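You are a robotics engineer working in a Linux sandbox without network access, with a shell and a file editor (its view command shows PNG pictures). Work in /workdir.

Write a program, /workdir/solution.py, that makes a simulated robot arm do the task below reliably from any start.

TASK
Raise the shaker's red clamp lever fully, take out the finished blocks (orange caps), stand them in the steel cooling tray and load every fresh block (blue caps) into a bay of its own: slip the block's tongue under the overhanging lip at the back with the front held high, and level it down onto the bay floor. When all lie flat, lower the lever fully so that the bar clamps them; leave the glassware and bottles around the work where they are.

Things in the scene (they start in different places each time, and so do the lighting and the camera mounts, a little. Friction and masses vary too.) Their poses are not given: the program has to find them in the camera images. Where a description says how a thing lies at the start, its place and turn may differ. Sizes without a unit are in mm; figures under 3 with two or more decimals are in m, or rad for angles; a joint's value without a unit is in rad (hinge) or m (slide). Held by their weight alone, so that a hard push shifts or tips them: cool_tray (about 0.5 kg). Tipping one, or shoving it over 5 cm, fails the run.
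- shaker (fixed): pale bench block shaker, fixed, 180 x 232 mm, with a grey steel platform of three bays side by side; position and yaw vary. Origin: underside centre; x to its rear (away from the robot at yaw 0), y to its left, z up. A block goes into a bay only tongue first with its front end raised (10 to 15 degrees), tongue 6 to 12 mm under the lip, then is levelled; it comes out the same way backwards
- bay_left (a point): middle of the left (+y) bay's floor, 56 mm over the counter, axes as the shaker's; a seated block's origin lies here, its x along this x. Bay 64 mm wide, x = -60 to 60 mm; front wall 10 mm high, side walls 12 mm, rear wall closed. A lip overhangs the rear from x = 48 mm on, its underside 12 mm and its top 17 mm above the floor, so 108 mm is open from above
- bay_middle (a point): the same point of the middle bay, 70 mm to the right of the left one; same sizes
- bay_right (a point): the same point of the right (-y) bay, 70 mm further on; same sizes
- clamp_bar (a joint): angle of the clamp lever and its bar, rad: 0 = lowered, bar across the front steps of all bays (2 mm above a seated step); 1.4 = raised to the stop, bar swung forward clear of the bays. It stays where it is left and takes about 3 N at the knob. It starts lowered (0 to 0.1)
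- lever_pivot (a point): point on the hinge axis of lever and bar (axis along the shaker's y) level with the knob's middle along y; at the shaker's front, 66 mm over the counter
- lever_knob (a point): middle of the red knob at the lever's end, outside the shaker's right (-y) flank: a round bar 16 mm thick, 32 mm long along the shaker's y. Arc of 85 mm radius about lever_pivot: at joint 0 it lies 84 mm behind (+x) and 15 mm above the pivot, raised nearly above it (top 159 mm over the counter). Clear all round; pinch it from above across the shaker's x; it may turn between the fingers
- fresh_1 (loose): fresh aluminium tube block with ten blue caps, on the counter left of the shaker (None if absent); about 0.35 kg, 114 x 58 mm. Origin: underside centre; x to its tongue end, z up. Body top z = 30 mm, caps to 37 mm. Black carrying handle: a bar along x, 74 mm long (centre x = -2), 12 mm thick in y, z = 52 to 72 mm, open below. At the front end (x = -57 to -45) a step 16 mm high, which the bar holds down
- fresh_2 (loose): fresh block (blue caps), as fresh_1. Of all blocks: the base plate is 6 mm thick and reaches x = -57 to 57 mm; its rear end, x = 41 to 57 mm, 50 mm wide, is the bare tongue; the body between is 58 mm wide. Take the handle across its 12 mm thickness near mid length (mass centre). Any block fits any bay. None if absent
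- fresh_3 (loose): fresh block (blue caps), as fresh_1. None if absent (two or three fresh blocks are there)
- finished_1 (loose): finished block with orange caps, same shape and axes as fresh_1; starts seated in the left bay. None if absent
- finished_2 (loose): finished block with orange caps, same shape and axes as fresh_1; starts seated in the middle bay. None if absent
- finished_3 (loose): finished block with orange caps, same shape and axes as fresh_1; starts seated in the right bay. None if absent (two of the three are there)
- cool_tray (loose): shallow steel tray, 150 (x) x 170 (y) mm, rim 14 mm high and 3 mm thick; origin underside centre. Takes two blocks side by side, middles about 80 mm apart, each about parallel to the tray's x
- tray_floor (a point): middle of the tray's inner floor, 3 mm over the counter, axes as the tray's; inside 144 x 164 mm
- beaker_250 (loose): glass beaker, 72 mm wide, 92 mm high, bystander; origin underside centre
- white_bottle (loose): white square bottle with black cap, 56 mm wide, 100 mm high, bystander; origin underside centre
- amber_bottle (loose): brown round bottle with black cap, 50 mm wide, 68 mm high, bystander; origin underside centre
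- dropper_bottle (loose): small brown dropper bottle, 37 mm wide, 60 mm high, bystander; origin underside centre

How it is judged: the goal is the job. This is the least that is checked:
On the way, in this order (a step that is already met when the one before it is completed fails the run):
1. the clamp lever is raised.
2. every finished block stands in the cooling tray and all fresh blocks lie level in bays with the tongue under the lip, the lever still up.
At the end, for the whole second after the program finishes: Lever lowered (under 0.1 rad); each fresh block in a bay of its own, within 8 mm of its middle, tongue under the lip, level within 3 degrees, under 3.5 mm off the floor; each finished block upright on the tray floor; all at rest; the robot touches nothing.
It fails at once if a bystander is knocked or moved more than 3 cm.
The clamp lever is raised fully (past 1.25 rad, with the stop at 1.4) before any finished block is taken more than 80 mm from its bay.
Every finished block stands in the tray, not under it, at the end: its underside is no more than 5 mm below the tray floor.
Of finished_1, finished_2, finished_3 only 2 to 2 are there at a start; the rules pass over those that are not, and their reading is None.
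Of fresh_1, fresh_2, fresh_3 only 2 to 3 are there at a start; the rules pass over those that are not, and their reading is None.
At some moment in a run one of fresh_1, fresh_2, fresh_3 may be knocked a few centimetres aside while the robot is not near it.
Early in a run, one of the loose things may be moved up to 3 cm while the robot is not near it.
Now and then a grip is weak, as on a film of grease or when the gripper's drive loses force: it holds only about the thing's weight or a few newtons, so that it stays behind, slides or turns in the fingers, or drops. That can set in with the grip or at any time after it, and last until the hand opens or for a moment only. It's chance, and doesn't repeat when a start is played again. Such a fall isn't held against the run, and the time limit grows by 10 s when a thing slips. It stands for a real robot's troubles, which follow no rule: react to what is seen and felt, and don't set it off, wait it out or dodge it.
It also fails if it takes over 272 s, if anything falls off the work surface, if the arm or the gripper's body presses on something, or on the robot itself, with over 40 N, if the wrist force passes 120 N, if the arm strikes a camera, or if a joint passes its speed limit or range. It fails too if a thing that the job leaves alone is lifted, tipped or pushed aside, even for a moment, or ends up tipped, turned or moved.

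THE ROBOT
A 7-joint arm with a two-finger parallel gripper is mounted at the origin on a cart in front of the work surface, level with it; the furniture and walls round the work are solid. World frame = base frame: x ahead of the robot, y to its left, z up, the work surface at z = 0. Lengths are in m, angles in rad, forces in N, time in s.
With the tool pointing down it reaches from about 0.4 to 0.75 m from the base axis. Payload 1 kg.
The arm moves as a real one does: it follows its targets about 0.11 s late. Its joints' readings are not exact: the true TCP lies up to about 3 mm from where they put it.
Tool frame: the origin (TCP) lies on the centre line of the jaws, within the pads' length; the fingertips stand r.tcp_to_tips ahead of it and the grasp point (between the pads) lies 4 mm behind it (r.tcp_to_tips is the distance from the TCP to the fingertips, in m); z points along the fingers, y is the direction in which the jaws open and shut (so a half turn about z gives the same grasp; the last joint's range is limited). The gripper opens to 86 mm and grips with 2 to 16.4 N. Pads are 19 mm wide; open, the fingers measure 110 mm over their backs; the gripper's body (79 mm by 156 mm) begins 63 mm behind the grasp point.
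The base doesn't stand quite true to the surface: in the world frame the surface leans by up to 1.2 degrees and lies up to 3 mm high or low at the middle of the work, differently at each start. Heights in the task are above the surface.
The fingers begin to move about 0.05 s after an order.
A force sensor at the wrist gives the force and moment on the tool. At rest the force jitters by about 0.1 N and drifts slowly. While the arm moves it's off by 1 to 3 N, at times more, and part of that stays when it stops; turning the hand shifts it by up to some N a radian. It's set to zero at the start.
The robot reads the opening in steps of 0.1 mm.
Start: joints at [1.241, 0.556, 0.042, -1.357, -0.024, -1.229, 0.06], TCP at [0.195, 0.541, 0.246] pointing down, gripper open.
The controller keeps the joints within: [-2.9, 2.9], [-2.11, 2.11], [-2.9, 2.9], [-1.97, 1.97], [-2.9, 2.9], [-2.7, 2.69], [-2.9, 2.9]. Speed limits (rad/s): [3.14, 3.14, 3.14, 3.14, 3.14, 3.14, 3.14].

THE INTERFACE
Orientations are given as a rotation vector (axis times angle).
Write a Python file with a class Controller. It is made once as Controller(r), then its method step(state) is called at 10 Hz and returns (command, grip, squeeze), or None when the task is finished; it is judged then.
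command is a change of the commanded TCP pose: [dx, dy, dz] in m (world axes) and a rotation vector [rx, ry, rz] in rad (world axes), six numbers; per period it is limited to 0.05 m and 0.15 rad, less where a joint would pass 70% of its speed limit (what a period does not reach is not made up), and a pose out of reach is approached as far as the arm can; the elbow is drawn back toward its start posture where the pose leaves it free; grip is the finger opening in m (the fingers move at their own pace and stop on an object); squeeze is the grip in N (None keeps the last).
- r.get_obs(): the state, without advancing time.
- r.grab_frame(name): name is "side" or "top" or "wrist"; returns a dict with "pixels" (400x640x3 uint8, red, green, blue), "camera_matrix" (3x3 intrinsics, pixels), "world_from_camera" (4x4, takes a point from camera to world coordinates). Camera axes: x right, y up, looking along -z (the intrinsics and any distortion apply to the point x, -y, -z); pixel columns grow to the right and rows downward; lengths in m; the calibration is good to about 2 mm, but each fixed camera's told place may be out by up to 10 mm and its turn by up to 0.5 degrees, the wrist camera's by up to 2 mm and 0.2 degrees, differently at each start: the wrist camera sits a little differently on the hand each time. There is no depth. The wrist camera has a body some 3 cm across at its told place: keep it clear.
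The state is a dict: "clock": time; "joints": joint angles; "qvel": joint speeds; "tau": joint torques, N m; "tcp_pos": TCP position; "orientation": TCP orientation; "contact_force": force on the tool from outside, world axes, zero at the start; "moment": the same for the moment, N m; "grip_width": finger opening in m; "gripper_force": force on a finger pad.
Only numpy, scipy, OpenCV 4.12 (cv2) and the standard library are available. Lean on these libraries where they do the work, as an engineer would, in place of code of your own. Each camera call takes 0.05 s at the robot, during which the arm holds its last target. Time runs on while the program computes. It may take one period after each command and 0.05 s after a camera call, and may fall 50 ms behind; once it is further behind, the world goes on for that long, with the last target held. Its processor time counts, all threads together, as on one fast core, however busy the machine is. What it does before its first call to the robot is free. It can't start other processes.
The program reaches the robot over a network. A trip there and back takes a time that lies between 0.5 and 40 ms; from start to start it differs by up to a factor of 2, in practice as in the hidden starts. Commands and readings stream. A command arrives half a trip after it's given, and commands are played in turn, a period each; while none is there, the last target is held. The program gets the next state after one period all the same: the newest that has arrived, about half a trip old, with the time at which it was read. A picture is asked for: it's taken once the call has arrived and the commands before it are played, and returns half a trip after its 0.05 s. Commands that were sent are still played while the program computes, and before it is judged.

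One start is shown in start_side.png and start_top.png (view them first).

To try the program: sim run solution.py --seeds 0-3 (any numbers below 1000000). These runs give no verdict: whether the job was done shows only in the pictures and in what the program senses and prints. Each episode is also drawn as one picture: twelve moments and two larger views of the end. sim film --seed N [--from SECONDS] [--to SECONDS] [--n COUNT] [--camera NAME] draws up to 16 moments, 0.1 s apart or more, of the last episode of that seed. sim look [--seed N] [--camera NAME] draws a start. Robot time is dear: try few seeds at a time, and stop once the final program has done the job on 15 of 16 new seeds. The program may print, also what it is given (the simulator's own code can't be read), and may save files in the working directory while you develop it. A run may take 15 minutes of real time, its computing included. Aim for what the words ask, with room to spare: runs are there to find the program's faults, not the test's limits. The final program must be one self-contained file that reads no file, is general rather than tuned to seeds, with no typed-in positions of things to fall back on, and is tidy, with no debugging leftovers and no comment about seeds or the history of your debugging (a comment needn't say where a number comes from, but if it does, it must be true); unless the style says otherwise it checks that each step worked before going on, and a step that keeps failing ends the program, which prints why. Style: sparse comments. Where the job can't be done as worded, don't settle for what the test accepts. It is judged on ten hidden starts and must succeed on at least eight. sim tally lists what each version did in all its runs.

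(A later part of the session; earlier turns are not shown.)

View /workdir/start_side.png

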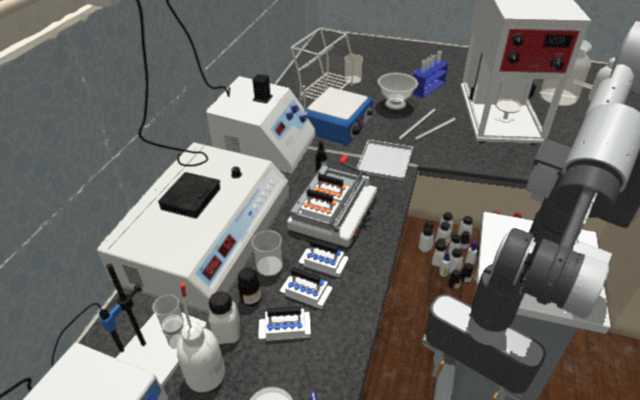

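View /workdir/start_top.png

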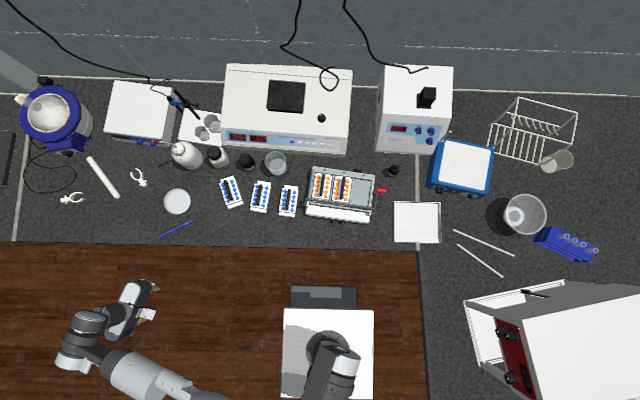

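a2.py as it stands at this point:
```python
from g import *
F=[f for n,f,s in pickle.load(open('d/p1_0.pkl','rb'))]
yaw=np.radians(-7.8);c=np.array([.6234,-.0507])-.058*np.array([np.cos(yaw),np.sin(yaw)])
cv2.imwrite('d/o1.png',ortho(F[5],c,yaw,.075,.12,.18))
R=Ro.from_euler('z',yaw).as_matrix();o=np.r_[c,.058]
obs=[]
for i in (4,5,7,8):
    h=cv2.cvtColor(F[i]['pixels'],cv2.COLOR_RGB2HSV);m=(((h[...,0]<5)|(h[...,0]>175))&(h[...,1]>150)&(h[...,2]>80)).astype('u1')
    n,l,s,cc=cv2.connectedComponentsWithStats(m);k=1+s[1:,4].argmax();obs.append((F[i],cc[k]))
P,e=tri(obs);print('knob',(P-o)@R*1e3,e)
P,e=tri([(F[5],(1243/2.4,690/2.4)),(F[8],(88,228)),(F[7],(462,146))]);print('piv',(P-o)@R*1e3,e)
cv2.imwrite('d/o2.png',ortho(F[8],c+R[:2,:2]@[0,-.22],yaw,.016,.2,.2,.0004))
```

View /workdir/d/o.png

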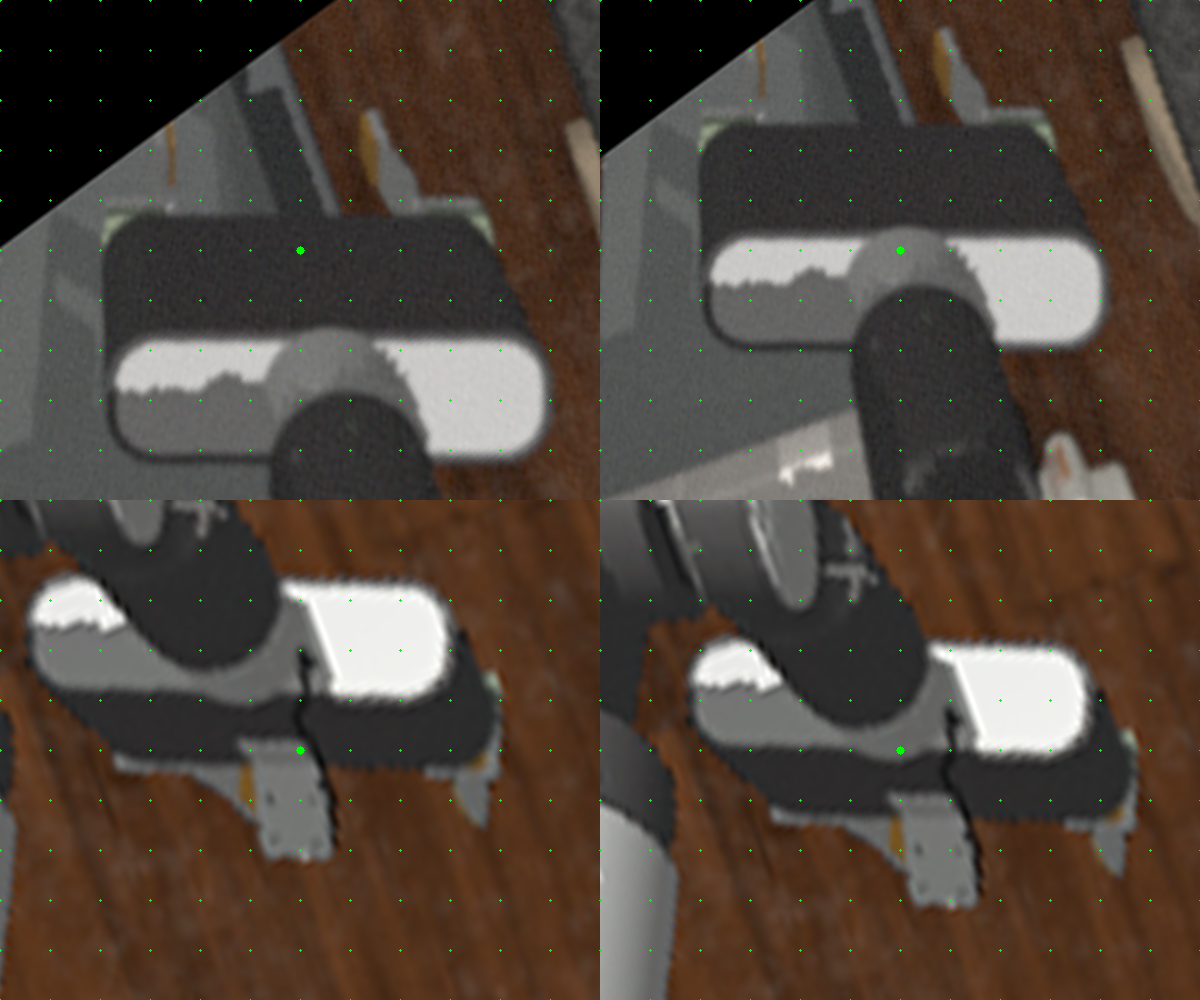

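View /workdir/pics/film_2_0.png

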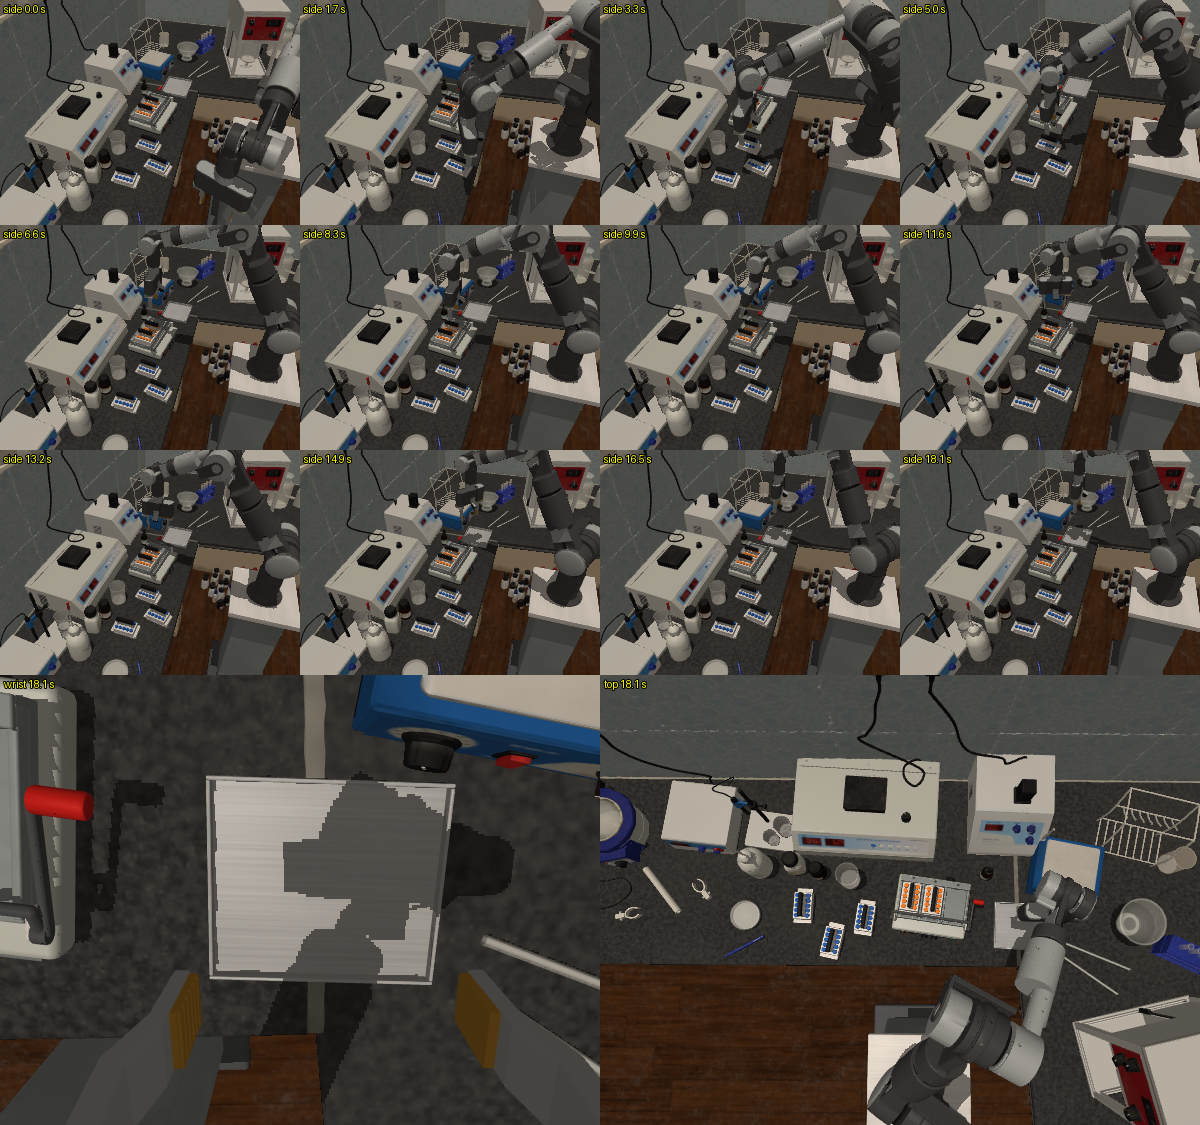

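```bash
cd /workdir; cat > part1.py <<'E'
"""Unclamp a block shaker, move its finished blocks to a tray, load fresh ones and clamp them."""
import itertools

import cv2
import numpy as np
from scipy.ndimage import gaussian_filter1d, map_coordinates
from scipy.optimize import least_squares
from scipy.spatial.transform import Rotation

cv2.setNumThreads(1)

# Lengths are in mm and poses are 4x4 matrices; metres appear only at the robot's interface.
DEG = np.pi / 180

# Block frame
CAPS = np.array([(x, y, 35.0) for y in (17.5, -17.5) for x in (-34, -18, -2, 14, 30)])
CAP_WIDTH = 13
HANDLE = np.array([-2.0, 0.0, 62.0])
TIP = np.array([57.0, 0.0, 0.0])

# Shaker frame, with its origin on the middle bay's floor
BAY_HEIGHT = 56
BAYS = (-70, 0, 70)
LIP = (48, 65.3, -107, 107, 17)
PIVOT = np.array([-71.0, -139.0, 10.0])
KNOB = np.array([84.0, 0.0, 15.0])
LEVER_STOP = 1.4
TILT = 12.5 * DEG
TIP_OUT, TIP_IN = 43, 56

# Tray frame
RIM = (-75, 75, -85, 85, 14)
TRAY_FLOOR = 3

HUES = {"fresh": (95, 120), "finished": (7, 33), "knob": (174, 5)}


def pose(xyz=(0, 0, 0), yaw=0.0, pitch=0.0, roll=0.0):
    T = np.eye(4)
    T[:3, :3] = Rotation.from_euler("ZYX", [yaw, pitch, roll]).as_matrix()
    T[:3, 3] = xyz
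    return T


def inv(T):
    return np.linalg.inv(T)


def apply(T, points):
    return np.asarray(points, float) @ T[:3, :3].T + T[:3, 3]


def nudge(T, delta):
    """Shift a pose and turn it about its own origin, both in the parent's axes."""
    out = T.copy()
    out[:3, 3] += delta[:3]
    out[:3, :3] = Rotation.from_rotvec(delta[3:]).as_matrix() @ T[:3, :3]
    return out


def between(A, B):
    return np.r_[B[:3, 3] - A[:3, 3], Rotation.from_matrix(B[:3, :3] @ A[:3, :3].T).as_rotvec()]


def raised(T, dz):
    return pose((0, 0, dz)) @ T


def yaw_of(T):
    return np.arctan2(T[1, 0], T[0, 0])


def pitch_of(T):
    return -np.arcsin(T[2, 0])


def tilt_of(T):
    return np.arccos(min(T[2, 2], 1.0))


def apart(A, B):
    return np.linalg.norm(A[:2, 3] - B[:2, 3])


class View:
    """One calibrated picture."""

    def __init__(self, frame):
        self.rgb = np.ascontiguousarray(frame["pixels"])
        self.K = np.array(frame["camera_matrix"], float)
        self.pose = np.array(frame["world_from_camera"], float) @ np.diag([1, -1, -1, 1])
        self.pose[:3, 3] *= 1000
        self.eye = self.pose[:3, 3]
        self.from_world = inv(self.pose)
        self.log_grey = np.log(self.rgb.mean(2, dtype=np.float32) + 8)

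    def project(self, points):
        p = apply(self.from_world, points) @ self.K.T
        return p[..., :2] / p[..., 2:]

    def on_level(self, pixels, z):
        rays = np.c_[pixels, np.ones(len(pixels))] @ inv(self.K).T @ self.pose[:3, :3].T
        return self.eye + rays * (z - self.eye[2]) / rays[:, 2:]

    def sample(self, image, points, outside=np.nan):
        uv = self.project(points)
        return map_coordinates(image, [uv[..., 1], uv[..., 0]], order=1, cval=outside)

    def blobs(self, colour):
        """Rows of (u, v, diameter, share of the enclosing circle filled, circle's u, v)."""
        h, s, v = cv2.split(cv2.cvtColor(self.rgb, cv2.COLOR_RGB2HSV).astype(np.int32))
        low, high = HUES[colour]
        mask = ((h - low) % 180 <= (high - low) % 180) & (s > 95) & (s * v > 22 * 255)
        contours, _ = cv2.findContours(mask.astype(np.uint8), cv2.RETR_LIST, cv2.CHAIN_APPROX_NONE)
        found = []
        for contour in contours:
            m = cv2.moments(contour)
            if 35 < m["m00"] < 8000:
                centre, radius = cv2.minEnclosingCircle(contour)
                found.append((m["m10"] / m["m00"], m["m01"] / m["m00"], 2 * radius,
                              m["m00"] / (np.pi * radius ** 2), *centre))
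        return np.reshape(found, (-1, 6))

    def caps(self, colour):
        """Centres and diameters of cap-like blobs, and which of them are seen whole."""
        b = self.blobs(colour)
        b = b[(b[:, 2] < 50) & (b[:, 3] > 0.25)]
        whole = b[:, 3] > 0.8
        return np.where(whole[:, None], b[:, :2], b[:, 4:]), b[:, 2], whole


def fit_pose(start, residuals, spread, noise):
    """Robust fit of pixel residuals, with a Gaussian prior of the given spread about start."""
    spread = np.asarray(spread, float)

    def cost(x):
        r = residuals(nudge(start, x * spread)).ravel() / noise
        return np.r_[r / (1 + (r / 2) ** 2) ** 0.35, x]

    return nudge(start, least_squares(cost, np.zeros(6), method="lm", max_nfev=200).x * spread)


def match_overhead(view, image, z, shape, radius, yaws, least):
    """Poses within reach at which the pattern shape(x, y) shows at height z, best first."""
    cell = 3.0
    X, Y = np.mgrid[150:850:cell, -750:750:cell]
    flat = view.sample(image, np.dstack([X, Y, np.full(X.shape, z)]), 0).astype(np.float32)
    n = int(radius / cell)
    x, y = np.mgrid[-n:n + 1, -n:n + 1] * cell
    scores = []
    for yaw in yaws:
        t = shape(x * np.cos(yaw) + y * np.sin(yaw), y * np.cos(yaw) - x * np.sin(yaw))
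        kernel = (t > 0) / (t > 0).sum() - (t < 0) / (t < 0).sum()
        scores.append(cv2.filter2D(flat, -1, kernel.astype(np.float32)))
    best, turn = np.max(scores, 0), np.argmax(scores, 0)
    best[abs(np.hypot(X, Y) - 575) > 200] = 0
    found = []
    while best.max() > least:
        i = np.unravel_index(best.argmax(), best.shape)
        found.append((best[i], pose((X[i], Y[i], z), yaws[turn[i]])))
        best[np.hypot(X - X[i], Y - Y[i]) < 55] = 0
    return [T for score, T in found if score > 0.5 * found[0][0]]


def spot_blocks(view, colour, z):
    def shape(x, y):
        rows = (abs(x) < 39) & (abs(abs(y) - 17.5) < 7)
        return 2 * rows - ((abs(x) < 52) & (abs(y) < 36))

    r, _, b = cv2.split(view.rgb.astype(np.float32))
    tint = np.clip(b - r if colour == "fresh" else r - b, 15, 100)
    found = []
    for T in match_overhead(view, tint, z + 35, shape, 66, np.arange(-90, 90, 6) * DEG, 14):
        rows = view.sample(tint, apply(T, CAPS - CAPS.mean(0))).reshape(2, 5).mean(1) - 15
        if rows.min() > 0.25 * rows.max():
            found.append(T @ pose(-CAPS.mean(0)))
    return found


def spot_tray(view, shaker):
    def shape(x, y):
        return 2 * ((abs(x) < 75) & (abs(y) < 85)) - ((abs(x) < 87) & (abs(y) < 97))

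    found = match_overhead(view, view.log_grey, RIM[4], shape, 132, np.arange(-40, 41, 4) * DEG, 0.3)
    return next((raised(T, -RIM[4]) for T in found if apart(T, shaker) > 160), None)


def cap_rows(centres, sizes):
    """Index arrays of five evenly spaced blobs in a line."""
    rows = []
    for i, j in itertools.combinations(range(len(centres)), 2):
        size = max(sizes[i], sizes[j])
        if 3.3 * size < np.linalg.norm(centres[i] - centres[j]) < 6.2 * size:
            gaps = np.linalg.norm(np.linspace(centres[i], centres[j], 5)[:, None] - centres, axis=2)
            if gaps.min(1).max() < 0.3 * size:
                rows.append(gaps.argmin(1))
    return rows


def find_blocks(view, colour, heading):
    """Poses of the blocks with both cap rows in sight, and rough poses for rows seen alone."""
    centres, sizes, whole = view.caps(colour)
    rows = []
    for row in cap_rows(centres, sizes):
        p = view.on_level(centres[row], view.eye[2] - 1) - view.eye
        p = view.eye + p * 64 / np.linalg.norm(p[4] - p[0])
        if (p[4] - p[0]) @ heading < 0:
            row, p = row[::-1], p[::-1]
        rows.append((row, pose(p.mean(0), np.arctan2(*(p[4] - p[0])[1::-1]))))
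    pairs = []
    for (a, A), (b, B) in itertools.permutations(rows, 2):
        x, y, _ = apply(inv(A), view.on_level(centres[b], A[2, 3]).mean(0))
        if abs(x) > 9 or not -48 < y < -22:
            continue
        ids = np.r_[a, b]
        weight = np.where(whole[ids], 1, 0.3)[:, None]
        T = fit_pose(A @ pose(-CAPS[2]), lambda T: weight * (view.project(apply(T, CAPS)) - centres[ids]),
                     (30, 30, 30, 0.15, 0.15, 0.3), 0.25)
        error = np.abs(weight * (view.project(apply(T, CAPS)) - centres[ids])).mean()
        # The black handle tells a block from the facing rows of two neighbours.
        handle = view.sample(view.rgb.max(2), apply(T, [(x, 0, 66) for x in range(-24, 25, 6)]), 255)
        caps = view.sample(view.rgb.max(2), apply(T, CAPS), 0)
        darkness = np.median(handle) / max(np.median(caps), 1)
        if error < 0.8 and darkness < 0.55:
            pairs.append((darkness + error, set(ids), T))
    blocks, used = [], set()
    for _, ids, T in sorted(pairs, key=lambda pair: pair[0]):
        if not ids & used:
            blocks.append(T)
            used |= ids
    return blocks, [raised(A, -35) for row, A in rows if not used & set(row)]


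def fit_held(view, colour, expected):
    """Pose of the gripped block, which can slide and turn in the pads' plane; None if unseen."""
    centres, sizes, whole = view.caps(colour)
    size = view.K[0, 0] * CAP_WIDTH / apply(view.from_world @ expected, CAPS[4])[2]
    centres = centres[whole & (abs(sizes / size - 1) < 0.25)]
    if len(centres) < 3:
        return None

    def moved(x):
        return expected @ pose(HANDLE + (x[0], 0, x[1]), pitch=x[2] * DEG) @ pose(-HANDLE)

    def gaps(x):
        return np.linalg.norm(view.project(apply(moved(x), CAPS))[:, None] - centres, axis=2)

    def mismatch(x):
        return np.minimum(gaps(x).min(1), 12) @ np.tile([0, 0, 0, 1, 2], 2) + 0.1 * np.abs(x).sum()

    x = min(itertools.product([0], (3, 0, -4, -8, -12), range(-24, 25, 3)), key=mismatch)
    seen, nearest = gaps(x).min(1) < 9, gaps(x).argmin(1)
    if seen.sum() < 3:
        return None

    def cost(x):
        r = view.project(apply(moved(x), CAPS[seen])) - centres[nearest[seen]]
        return np.r_[(r - (x[3], 0)).ravel() / 0.3, x / (0.7, 3, 8, 4)]

    return moved(least_squares(cost, np.r_[x, 0.0], method="lm").x)


def outline(x0, x1, y0, y1, z):
    """Points along a level rectangle's sides, and their outward normals."""
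    corners = np.array([(x0, y0, z), (x1, y0, z), (x1, y1, z), (x0, y1, z)], float)
    points, normals = [], []
    for a, b in zip(corners, np.roll(corners, -1, 0)):
        length = np.linalg.norm(b - a)
        along, n = (b - a) / length, max(10, int(length / 6))
        points.extend(np.linspace(a + 3 * along, b - 3 * along, n))
        normals.extend([np.cross(along, (0, 0, 1))] * n)
    return np.array(points), np.array(normals)


def fit_outline(view, image, start, box, spread, reaches, contrast):
    """Snap a rectangle to the picture's edges; gives its pose and the share of it that fits."""
    points, normals = outline(*box)
    T, share = start, 0.0
    for reach in reaches:
        steps = np.arange(-reach - 1, reach + 1.01, 0.1)
        probes = apply(T, points[:, None] + steps[:, None] * normals[:, None])
        slope = gaussian_filter1d(view.sample(image, probes), 2.5, axis=1, order=1)[:, 10:-10] / 0.1
        strength = np.nan_to_num(contrast(slope))
        good = strength.max(1) > 0.05
        if good.sum() < 20:
            return start, 0.0
        edge = view.project(probes[np.arange(len(points)), strength.argmax(1) + 10])[good]
        p, along = points[good], np.cross(normals[good], (0, 0, 1))
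        tangent = view.project(apply(T, p + along)) - view.project(apply(T, p))
        across = tangent[:, ::-1] * (1, -1) / np.linalg.norm(tangent, axis=1)[:, None]

        def residuals(T):
            return ((view.project(apply(T, p)) - edge) * across).sum(1)

        T = fit_pose(start, residuals, spread, 0.7)
        share = (abs(residuals(T)) < 1.5).sum() / len(points)
    return T, share


def fit_tray(view, guess, hidden=None):
    image = view.log_grey.copy()
    if hidden is not None:
        cv2.fillConvexPoly(image, cv2.convexHull(view.project(hidden).astype(np.int32)), float("nan"))
    points, normals = (a[::2] for a in outline(*RIM))
    shifts = np.mgrid[-48:49:3, -48:49:3, 0:1].reshape(3, -1).T
    options = []
    for yaw in np.arange(-14, 15, 2) * DEG:
        T = guess @ pose(yaw=yaw)
        inner, outer = (view.sample(image, apply(T, points + d * normals) + shifts[:, None]) for d in (-2.5, 3))
        score = np.nan_to_num(np.clip(inner - outer, 0, 0.7)).sum(1)
        options.append((score.max(), pose(shifts[score.argmax()]) @ T))
    start = max(options, key=lambda option: option[0])[1]
    spread = (10, 10, 3 if hidden is None else 0.1, 0.003, 0.003, 0.1)
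    return fit_outline(view, image, start, RIM, spread, (5, 2), np.negative)


def knob_at(shaker, angle):
    return apply(shaker @ pose(PIVOT, pitch=-angle), KNOB)


def lever_angle(view, shaker):
    blobs = view.blobs("knob")
    blobs = blobs[blobs[:, 2] > 30]
    if not len(blobs):
        return None
    angles = np.arange(-0.1, 1.55, 0.005)
    arc = view.project([knob_at(shaker, a) for a in angles])
    gaps = np.linalg.norm(arc[:, None] - blobs[:, :2], axis=2).min(1)
    return angles[gaps.argmin()] if gaps.min() < 15 else None


def spot_shaker(view, finished):
    """Rough shaker pose: the seated blocks give its line, the knob tells which bays they are in."""
    a, b = sorted(finished, key=lambda T: T[1, 3])
    dx, dy = b[:2, 3] - a[:2, 3]
    bays = BAYS[:1] if apart(a, b) > 105 else BAYS[:2]
    options = [pose(a[:3, 3], np.arctan2(-dx, dy)) @ pose((0, -y, 0)) for y in bays]
    r, g, _ = cv2.split(view.rgb.astype(np.float32))
    patch = np.mgrid[-20:21:2, -20:21:2, 0:1].reshape(3, -1).T
    return max(options, key=lambda S: view.sample(np.maximum(r - 2 * g, 0), knob_at(S, 0.05) + patch, 0).sum())


def fit_shaker(view, guess):
    return fit_outline(view, view.log_grey, guess, LIP, (3, 3, 1, 0.01, 0.003, 0.03), (4, 1.5), np.abs)
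E
cat > t1.py <<'E'
from part1 import *
import pickle,time
np.set_printoptions(precision=2,suppress=True,linewidth=200)
def sh(T): return None if T is None else np.r_[T[:3,3],Rotation.from_matrix(T[:3,:3]).as_euler('ZYX',degrees=True)]
if __name__=='__main__':
  F=[f for n,f,s in pickle.load(open('d/p1_0.pkl','rb'))]
  ims=[]
  for s in range(10,34):
    f=dict(F[0]);im=cv2.imread(f'd/top_{s}.png');f['pixels']=im[...,::-1];v=View(f);t=time.time()
    a=spot_blocks(v,'fresh',0);b=spot_blocks(v,'finished',56);S=spot_shaker(v,b[:2]);Tr=spot_tray(v,S)
    print(s,len(a),len(b),sh(S)[[0,1,3]],sh(inv(S)@Tr)[[0,1,3]],round(time.time()-t,2))
    for T,box in [(T,(-57,57,-29,29,30)) for T in a+b]+[(S,LIP),(Tr,RIM)]:
        cv2.polylines(im,[v.project(apply(T,outline(*box)[0])).round().astype('i4')],True,(0,255,0))
    ims.append(cv2.resize(im[130:270,170:490],None,fx=1.5,fy=1.5))
  cv2.imwrite('d/o.png',np.vstack([np.hstack(ims[i:i+3]) for i in range(0,24,3)]))
  for i in (2,3,4,5,6):
    v=View(F[i]);t=time.time();B,H=find_blocks(v,'fresh' if i<4 else 'finished',np.array([1,0,0]));print(i,time.time()-t)
    for T in B:print(' B',sh(T))
    for T in H:print(' H',sh(T))
    if i>3 and len(B)==2:
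        S=spot_shaker(v,B);S2,q=fit_shaker(v,S);print(' S',sh(S),sh(S2),q,lever_angle(v,S2),[sh(inv(S2)@T) for T in B])
  v=View(F[0]);T=spot_tray(v,S);t=time.time();T2,q=fit_tray(View(F[8]),T);print(sh(T),sh(T2),q,time.time()-t)
  print([lever_angle(View(F[i]),S2) for i in (7,8)])
E
python3 t1.py
```

View /workdir/d/o.png

```text
10 3 2 [596.03  -5.28  -2.49] [ -58.81 -282.55   -1.51] 0.63
11 4 2 [537.3  -23.97  -8.47] [ -58.25 -242.25   12.47] 0.65
12 4 2 [560.04   9.2   -7.43] [ -26.96 -342.57   11.43] 0.62
13 3 2 [607.99  -9.21   0.  ] [ -97.99 -263.79    4.  ] 0.62
Traceback (most recent call last):
  File "/workdir/t1.py", line 10, in <module>
    a=spot_blocks(v,'fresh',0);b=spot_blocks(v,'finished',56);S=spot_shaker(v,b[:2]);Tr=spot_tray(v,S)
                                                                ~~~~~~~~~~~^^^^^^^^^
  File "/workdir/part1.py", line 334, in spot_shaker
    a, b = sorted(finished, key=lambda T: T[1, 3])
    ^^^^
ValueError: not enough values to unpack (expected 2, got 1)
```

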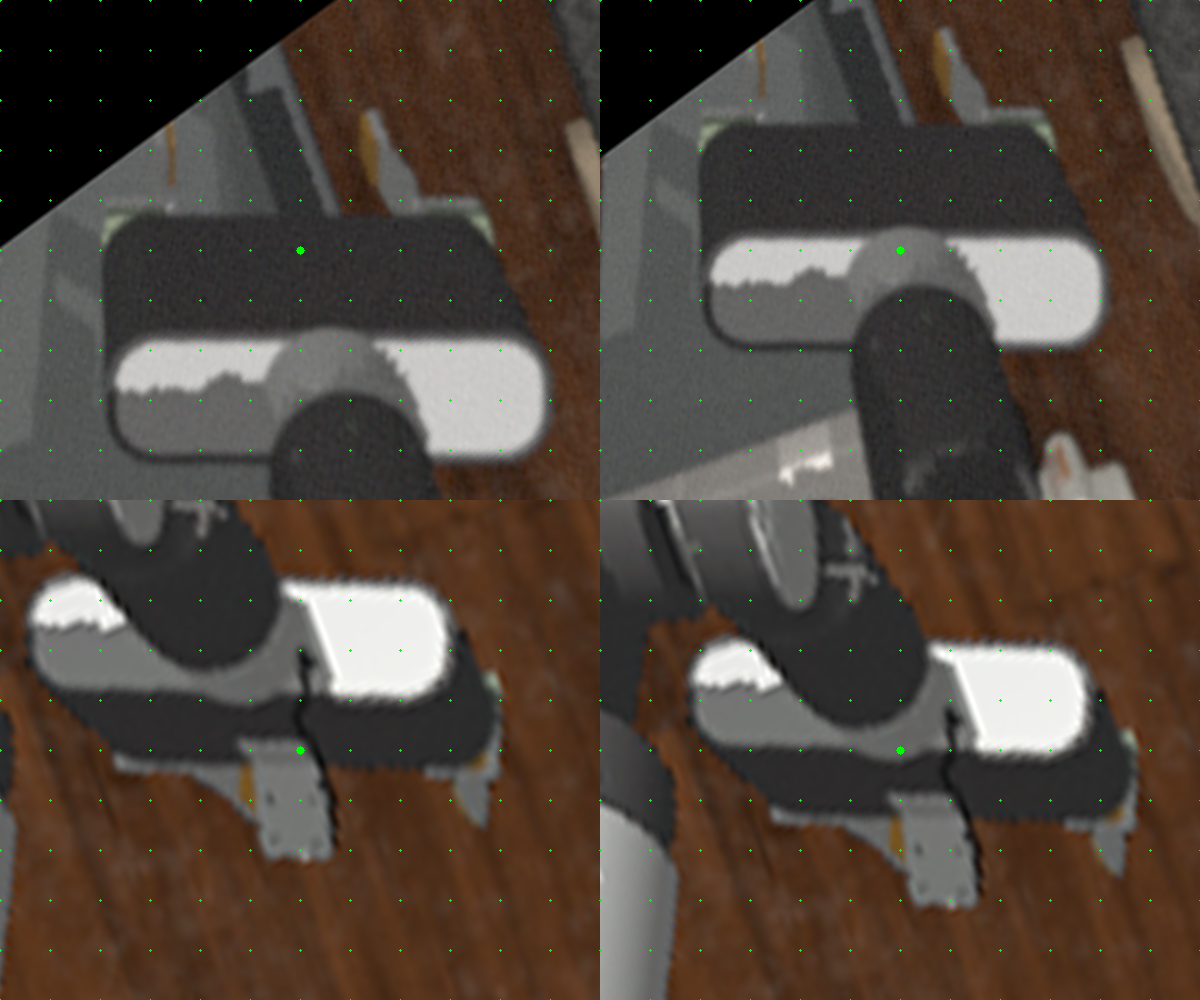

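```bash
cd /workdir; python3 - <<'E'
s=open('part1.py').read()
a=s.index('def match_overhead');b=s.index('def cap_rows')
s=s[:a]+'''def match_overhead(view, cues, radius, yaws):
    """Level poses within reach at which every cue holds, best first.

    A cue (image, height, inner, outer) holds where the image, laid out at that height, is larger
    by 1 in the inner box than in the rest of the outer one. Boxes are (half length, y0, y1).
    """
    cell = 3.0
    X, Y = np.mgrid[150:900:cell, -750:750:cell]
    n = int(radius / cell)
    x, y = np.mgrid[-n:n + 1, -n:n + 1] * cell
    scores = np.full((len(yaws), *X.shape), np.inf, np.float32)
    for image, height, *boxes in cues:
        flat = view.sample(image, np.dstack([X, Y, np.full(X.shape, height)]), 0).astype(np.float32)
        for score, yaw in zip(scores, yaws):
            u, v = x * np.cos(yaw) + y * np.sin(yaw), y * np.cos(yaw) - x * np.sin(yaw)
            inner, outer = ((abs(u) < half) & (y0 < v) & (v < y1) for half, y0, y1 in boxes)
            kernel = inner / inner.sum() - (outer & ~inner) / (outer & ~inner).sum()
            np.minimum(score, cv2.filter2D(flat, -1, kernel.astype(np.float32)), out=score)
    best, turn = scores.max(0), scores.argmax(0)
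    best[abs(np.hypot(X, Y) - 575) > 200] = 0
    found = []
    while best.max() > 1:
        i = np.unravel_index(best.argmax(), best.shape)
        found.append(pose((X[i], Y[i], 0), yaws[turn[i]])); SC.append(round(float(best[i]),1))
        best[np.hypot(X - X[i], Y - Y[i]) < 52] = 0
    return found
SC=[]

def spot_blocks(view, colour, z):
    r, _, b = cv2.split(view.rgb.astype(np.float32))
    tint = np.clip(b - r if colour == "fresh" else r - b, 15, 100) / 10
    darkness = -np.log(view.rgb.max(2) + 8.0) / 0.3
    cues = [(tint, z + 35, (39, 10, 25), (52, -4, 34)), (tint, z + 35, (39, -25, -10), (52, -34, 4)),
            (darkness, z + 66, (36, -6, 6), (36, -20, 20))]
    return [raised(T, z) for T in match_overhead(view, cues, 66, np.arange(-90, 90, 6) * DEG)]


def spot_tray(view, shaker):
    cues = [(view.log_grey / 0.3, RIM[4], (75, -85, 85), (87, -97, 97))]
    found = match_overhead(view, cues, 132, np.arange(-40, 41, 4) * DEG)
    return next((T for T in found if apart(T, shaker) > 160), None)


'''+s[b:]
open('part1.py','w').write(s)
s=open('t1.py').read().replace("round(time.time()-t,2))","round(time.time()-t,2),SC);SC.clear()");open('t1.py','w').write(s)
E
python3 t1.py
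```

View /workdir/d/o.png

```text
10 3 4 [594.06  -5.26  -4.97] [ -44.57 -284.67    0.97] 1.5 [3.7, 3.5, 1.1, 3.3, 3.3, 1.1, 1.0, 3.2, 2.1, 1.5, 1.4, 1.4, 1.4, 1.4, 1.3, 1.3, 1.2, 1.2, 1.2, 1.1, 1.1, 1.0]
11 8 5 [533.86 -23.56  -7.28] [ -59.83 -240.95   11.28] 1.46 [4.5, 4.1, 4.1, 1.3, 1.1, 1.1, 1.1, 1.0, 4.1, 3.9, 1.2, 1.2, 1.2, 3.6, 2.2, 1.9, 1.7, 1.7, 1.6, 1.5, 1.5, 1.5, 1.5, 1.4, 1.4, 1.3, 1.2, 1.2, 1.2, 1.1, 1.1, 1.1, 1.1, 1.0]
12 6 4 [555.25  12.39  -7.59] [ -20.82 -345.16   11.59] 1.45 [3.9, 3.9, 3.8, 1.2, 1.1, 1.0, 3.5, 3.4, 1.2, 1.0, 3.4, 1.7, 1.6, 1.6, 1.5, 1.5, 1.5, 1.4, 1.4, 1.4, 1.4, 1.4, 1.3, 1.2, 1.1, 1.1, 1.1, 1.1, 1.0]
13 2 3 [606.    -9.     2.39] [-106.91 -259.77    1.61] 1.44 [3.3, 3.2, 3.2, 3.2, 1.0, 2.9, 1.9, 1.4, 1.4, 1.4, 1.3, 1.3, 1.3, 1.3, 1.2, 1.2, 1.2, 1.1, 1.1]
14 5 7 [569.95 -20.59   7.43] [-108.52 -252.5    -7.43] 1.46 [3.9, 3.8, 3.5, 1.4, 1.1, 4.0, 3.9, 1.3, 1.2, 1.1, 1.0, 1.0, 3.2, 2.3, 1.7, 1.5, 1.5, 1.5, 1.5, 1.4, 1.4, 1.4, 1.4, 1.3, 1.2, 1.2, 1.2, 1.2, 1.1, 1.0, 1.0, 1.0, 1.0, 1.0]
15 3 2 [579.    -9.    -7.43] [ -26.9  -257.64    3.43] 1.44 [3.0, 2.7, 1.0, 2.4, 2.3, 2.4, 1.7, 1.2, 1.2, 1.1, 1.1, 1.1, 1.1, 1.1, 1.0]
16 5 4 [579.11 -23.07  -2.54] [ -84.38 -265.94   10.54] 1.47 [4.2, 4.1, 3.9, 1.1, 1.1, 3.6, 3.5, 1.2, 1.1, 3.2, 1.7, 1.7, 1.7, 1.5, 1.5, 1.4, 1.4, 1.4, 1.3, 1.2, 1.2, 1.1, 1.0]
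17 2 5 [594.04 -32.07  -2.49] [ -67.11 -322.15    6.49] 1.47 [3.3, 3.2, 3.3, 3.3, 1.1, 1.1, 1.0, 2.7, 1.8, 1.5, 1.4, 1.4, 1.4, 1.4, 1.4, 1.3, 1.3, 1.3, 1.2, 1.1, 1.0, 1.0]
18 4 5 [568.73 -14.43  -6.34] [ -35.45 -239.95   10.34] 1.49 [4.0, 3.8, 1.1, 1.0, 4.5, 4.4, 1.4, 1.1, 1.1, 3.2, 1.6, 1.6, 1.5, 1.5, 1.5, 1.4, 1.3, 1.3, 1.3, 1.2, 1.2, 1.0, 1.0, 1.0]
19 2 5 [564.25   9.39  -7.59] [ -51.35 -252.39    7.59] 1.5 [3.6, 3.2, 3.6, 3.6, 1.3, 1.0, 1.0, 3.4, 1.5, 1.5, 1.4, 1.4, 1.4, 1.3, 1.3, 1.3, 1.3, 1.2, 1.1, 1.1, 1.1, 1.0]
20 3 5 [560.96  -5.07   2.49] [ -74.67 -267.94    1.51] 1.46 [3.4, 3.2, 1.1, 4.8, 4.4, 1.3, 1.3, 1.2, 2.7, 2.2, 1.7, 1.5, 1.4, 1.4, 1.4, 1.3, 1.2, 1.2, 1.2, 1.1, 1.1, 1.1, 1.1, 1.0, 1.0]
21 2 3 [564.05   0.41  -7.43] [ -98.69 -264.4     3.43] 1.44 [3.2, 3.1, 2.8, 2.6, 1.0, 3.3, 2.2, 2.0, 1.7, 1.5, 1.5, 1.5, 1.4, 1.3, 1.3, 1.3, 1.3, 1.2, 1.1, 1.1, 1.1]
22 3 3 [543. -30.   0.] [ -63. -246.    4.] 1.43 [3.6, 3.2, 3.1, 3.7, 3.7, 1.0, 3.2, 3.1, 2.0, 1.6, 1.6, 1.5, 1.5, 1.5, 1.4, 1.4, 1.4, 1.4, 1.3, 1.3, 1.2, 1.2, 1.1, 1.1, 1.1, 1.0]
23 2 5 [582.25   8.92 -10.08] [ -47.72 -264.35    6.08] 1.44 [3.7, 3.7, 4.0, 3.9, 1.2, 1.2, 1.1, 3.4, 1.8, 1.7, 1.6, 1.5, 1.5, 1.4, 1.2, 1.2, 1.2, 1.2, 1.1, 1.1, 1.1, 1.1, 1.1, 1.0, 1.0]
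24 3 4 [573. -30.   0.] [ -81. -261.   -4.] 1.45 [4.2, 3.4, 3.2, 2.9, 2.9, 1.0, 1.0, 2.5, 1.7, 1.4, 1.4, 1.3, 1.3, 1.2, 1.2, 1.2, 1.2, 1.1, 1.1, 1.0]
25 3 4 [558.18 -20.07  -2.6 ] [ -58.17 -243.82   -5.4 ] 1.44 [3.5, 3.4, 2.8, 3.8, 3.6, 1.4, 1.0, 3.0, 1.4, 1.3, 1.3, 1.2, 1.2, 1.2, 1.2, 1.2, 1.2, 1.1, 1.1, 1.0]
26 4 4 [563.8  -17.27   5.08] [-110.96 -267.95   -1.08] 1.44 [3.3, 3.2, 3.0, 1.1, 3.3, 3.2, 1.3, 1.1, 3.0, 1.4, 1.4, 1.4, 1.4, 1.4, 1.3, 1.3, 1.3, 1.3, 1.2, 1.1, 1.1, 1.1]
27 5 4 [594.   0.   0.] [ -87. -288.   -4.] 1.46 [4.1, 3.7, 1.1, 1.0, 1.0, 4.1, 4.0, 1.2, 1.2, 3.4, 1.6, 1.5, 1.5, 1.5, 1.5, 1.5, 1.4, 1.4, 1.2, 1.2, 1.2, 1.2, 1.1, 1.1, 1.0]
28 5 5 [584.91  15.94  -2.39] [ -85.18 -259.71   10.39] 1.45 [3.9, 3.9, 3.6, 1.0, 1.0, 3.4, 3.3, 1.3, 1.2, 1.0, 3.4, 1.7, 1.6, 1.5, 1.5, 1.5, 1.4, 1.4, 1.4, 1.3, 1.3, 1.3, 1.3, 1.2, 1.2, 1.1, 1.1, 1.0, 1.0]
29 3 5 [535.66 -17.16  -3.81] [ -61.46 -275.54   -0.19] 1.5 [4.0, 3.3, 1.2, 4.6, 4.3, 1.3, 1.2, 1.1, 3.4, 3.0, 2.0, 1.6, 1.6, 1.5, 1.5, 1.5, 1.5, 1.5, 1.4, 1.4, 1.2, 1.2, 1.2, 1.2, 1.2, 1.2, 1.1, 1.1, 1.1, 1.1, 1.0]
30 2 5 [567.   -24.    -2.49] [ -89.   -232.09   -5.51] 1.46 [3.2, 2.9, 4.1, 3.9, 1.3, 1.1, 1.0, 3.7, 1.6, 1.6, 1.5, 1.4, 1.4, 1.4, 1.4, 1.3, 1.2, 1.2, 1.1, 1.1, 1.0]
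31 4 4 [588. -23.   0.] [-111. -283.    4.] 1.45 [3.6, 3.5, 2.6, 1.0, 3.1, 2.8, 1.2, 1.0, 3.3, 1.9, 1.7, 1.6, 1.5, 1.5, 1.5, 1.5, 1.4, 1.4, 1.4, 1.3, 1.3, 1.1, 1.1, 1.1, 1.0, 1.0]
32 6 4 [552.04  -2.07  -2.49] [ -48.87 -258.3    10.49] 1.48 [4.2, 4.0, 3.6, 1.2, 1.1, 1.0, 3.9, 3.8, 1.1, 1.1, 2.9, 1.9, 1.5, 1.4, 1.4, 1.4, 1.4, 1.3, 1.3, 1.2, 1.2, 1.2, 1.1, 1.0]
33 7 6 [543.04 -23.07  -2.49] [ -52.52 -312.51    6.49] 1.47 [4.1, 3.9, 3.8, 1.2, 1.1, 1.1, 1.0, 4.2, 4.1, 1.1, 1.1, 1.1, 1.0, 3.1, 2.4, 2.0, 1.7, 1.6, 1.5, 1.4, 1.4, 1.4, 1.3, 1.3, 1.3, 1.3, 1.2, 1.2, 1.1, 1.1, 1.1, 1.1, 1.0]
2 0.04743003845214844
 B [553.22 373.83   7.06  -1.18   0.39   1.69]
 B [442.05 274.95   5.21 -11.58   0.54   0.34]
 H [518.76 190.49   5.43  -7.73   0.     0.  ]
3 0.020076990127563477
 B [516.51 173.18   4.78  -7.69   0.1    1.1 ]
 H [549.36 355.54   5.92  -0.99   0.     0.  ]
4 0.05679893493652344
 B [564.38 -41.81  58.17  -7.81   0.4    0.37]
 B [575.84  27.57  60.01  -7.8   -0.6    0.78]
 S [564.38 -41.81  58.17  -9.38   0.     0.  ] [565.13 -42.27  60.63  -7.72  -0.09  -0.1 ] 0.9888888888888889 0.005000000000000088 [array([-0.81,  0.36, -2.46, -0.1 ,  0.48,  0.48]), array([ 1.24, 70.65, -0.49, -0.08, -0.52,  0.89])]
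5 0.05678892135620117
 B [564.31 -41.13  58.25  -7.83   0.18   0.88]
 B [576.56  27.48  61.77  -7.93  -1.66   0.71]
 S [564.31 -41.13  58.25 -10.12   0.     0.  ] [564.85 -42.05  60.35  -7.67  -0.02   0.27] 0.9666666666666667 0.015000000000000097 [array([-0.66,  0.83, -2.1 , -0.17,  0.2 ,  0.61]), array([ 2.32, 70.48,  1.09, -0.25, -1.64,  0.45])]
6 0.03803849220275879
 B [563.62 -41.57  58.12  -7.72   0.16   0.56]
 H [569.86  10.29  58.68  -7.53   0.     0.  ]
[ 492. -327.    0.   -4.    0.    0.] [ 491.01 -329.13   -0.     -2.01    0.06    0.08] 1.0 0.13817691802978516
[np.float64(0.0200000000000001), np.float64(0.04000000000000012)]
```

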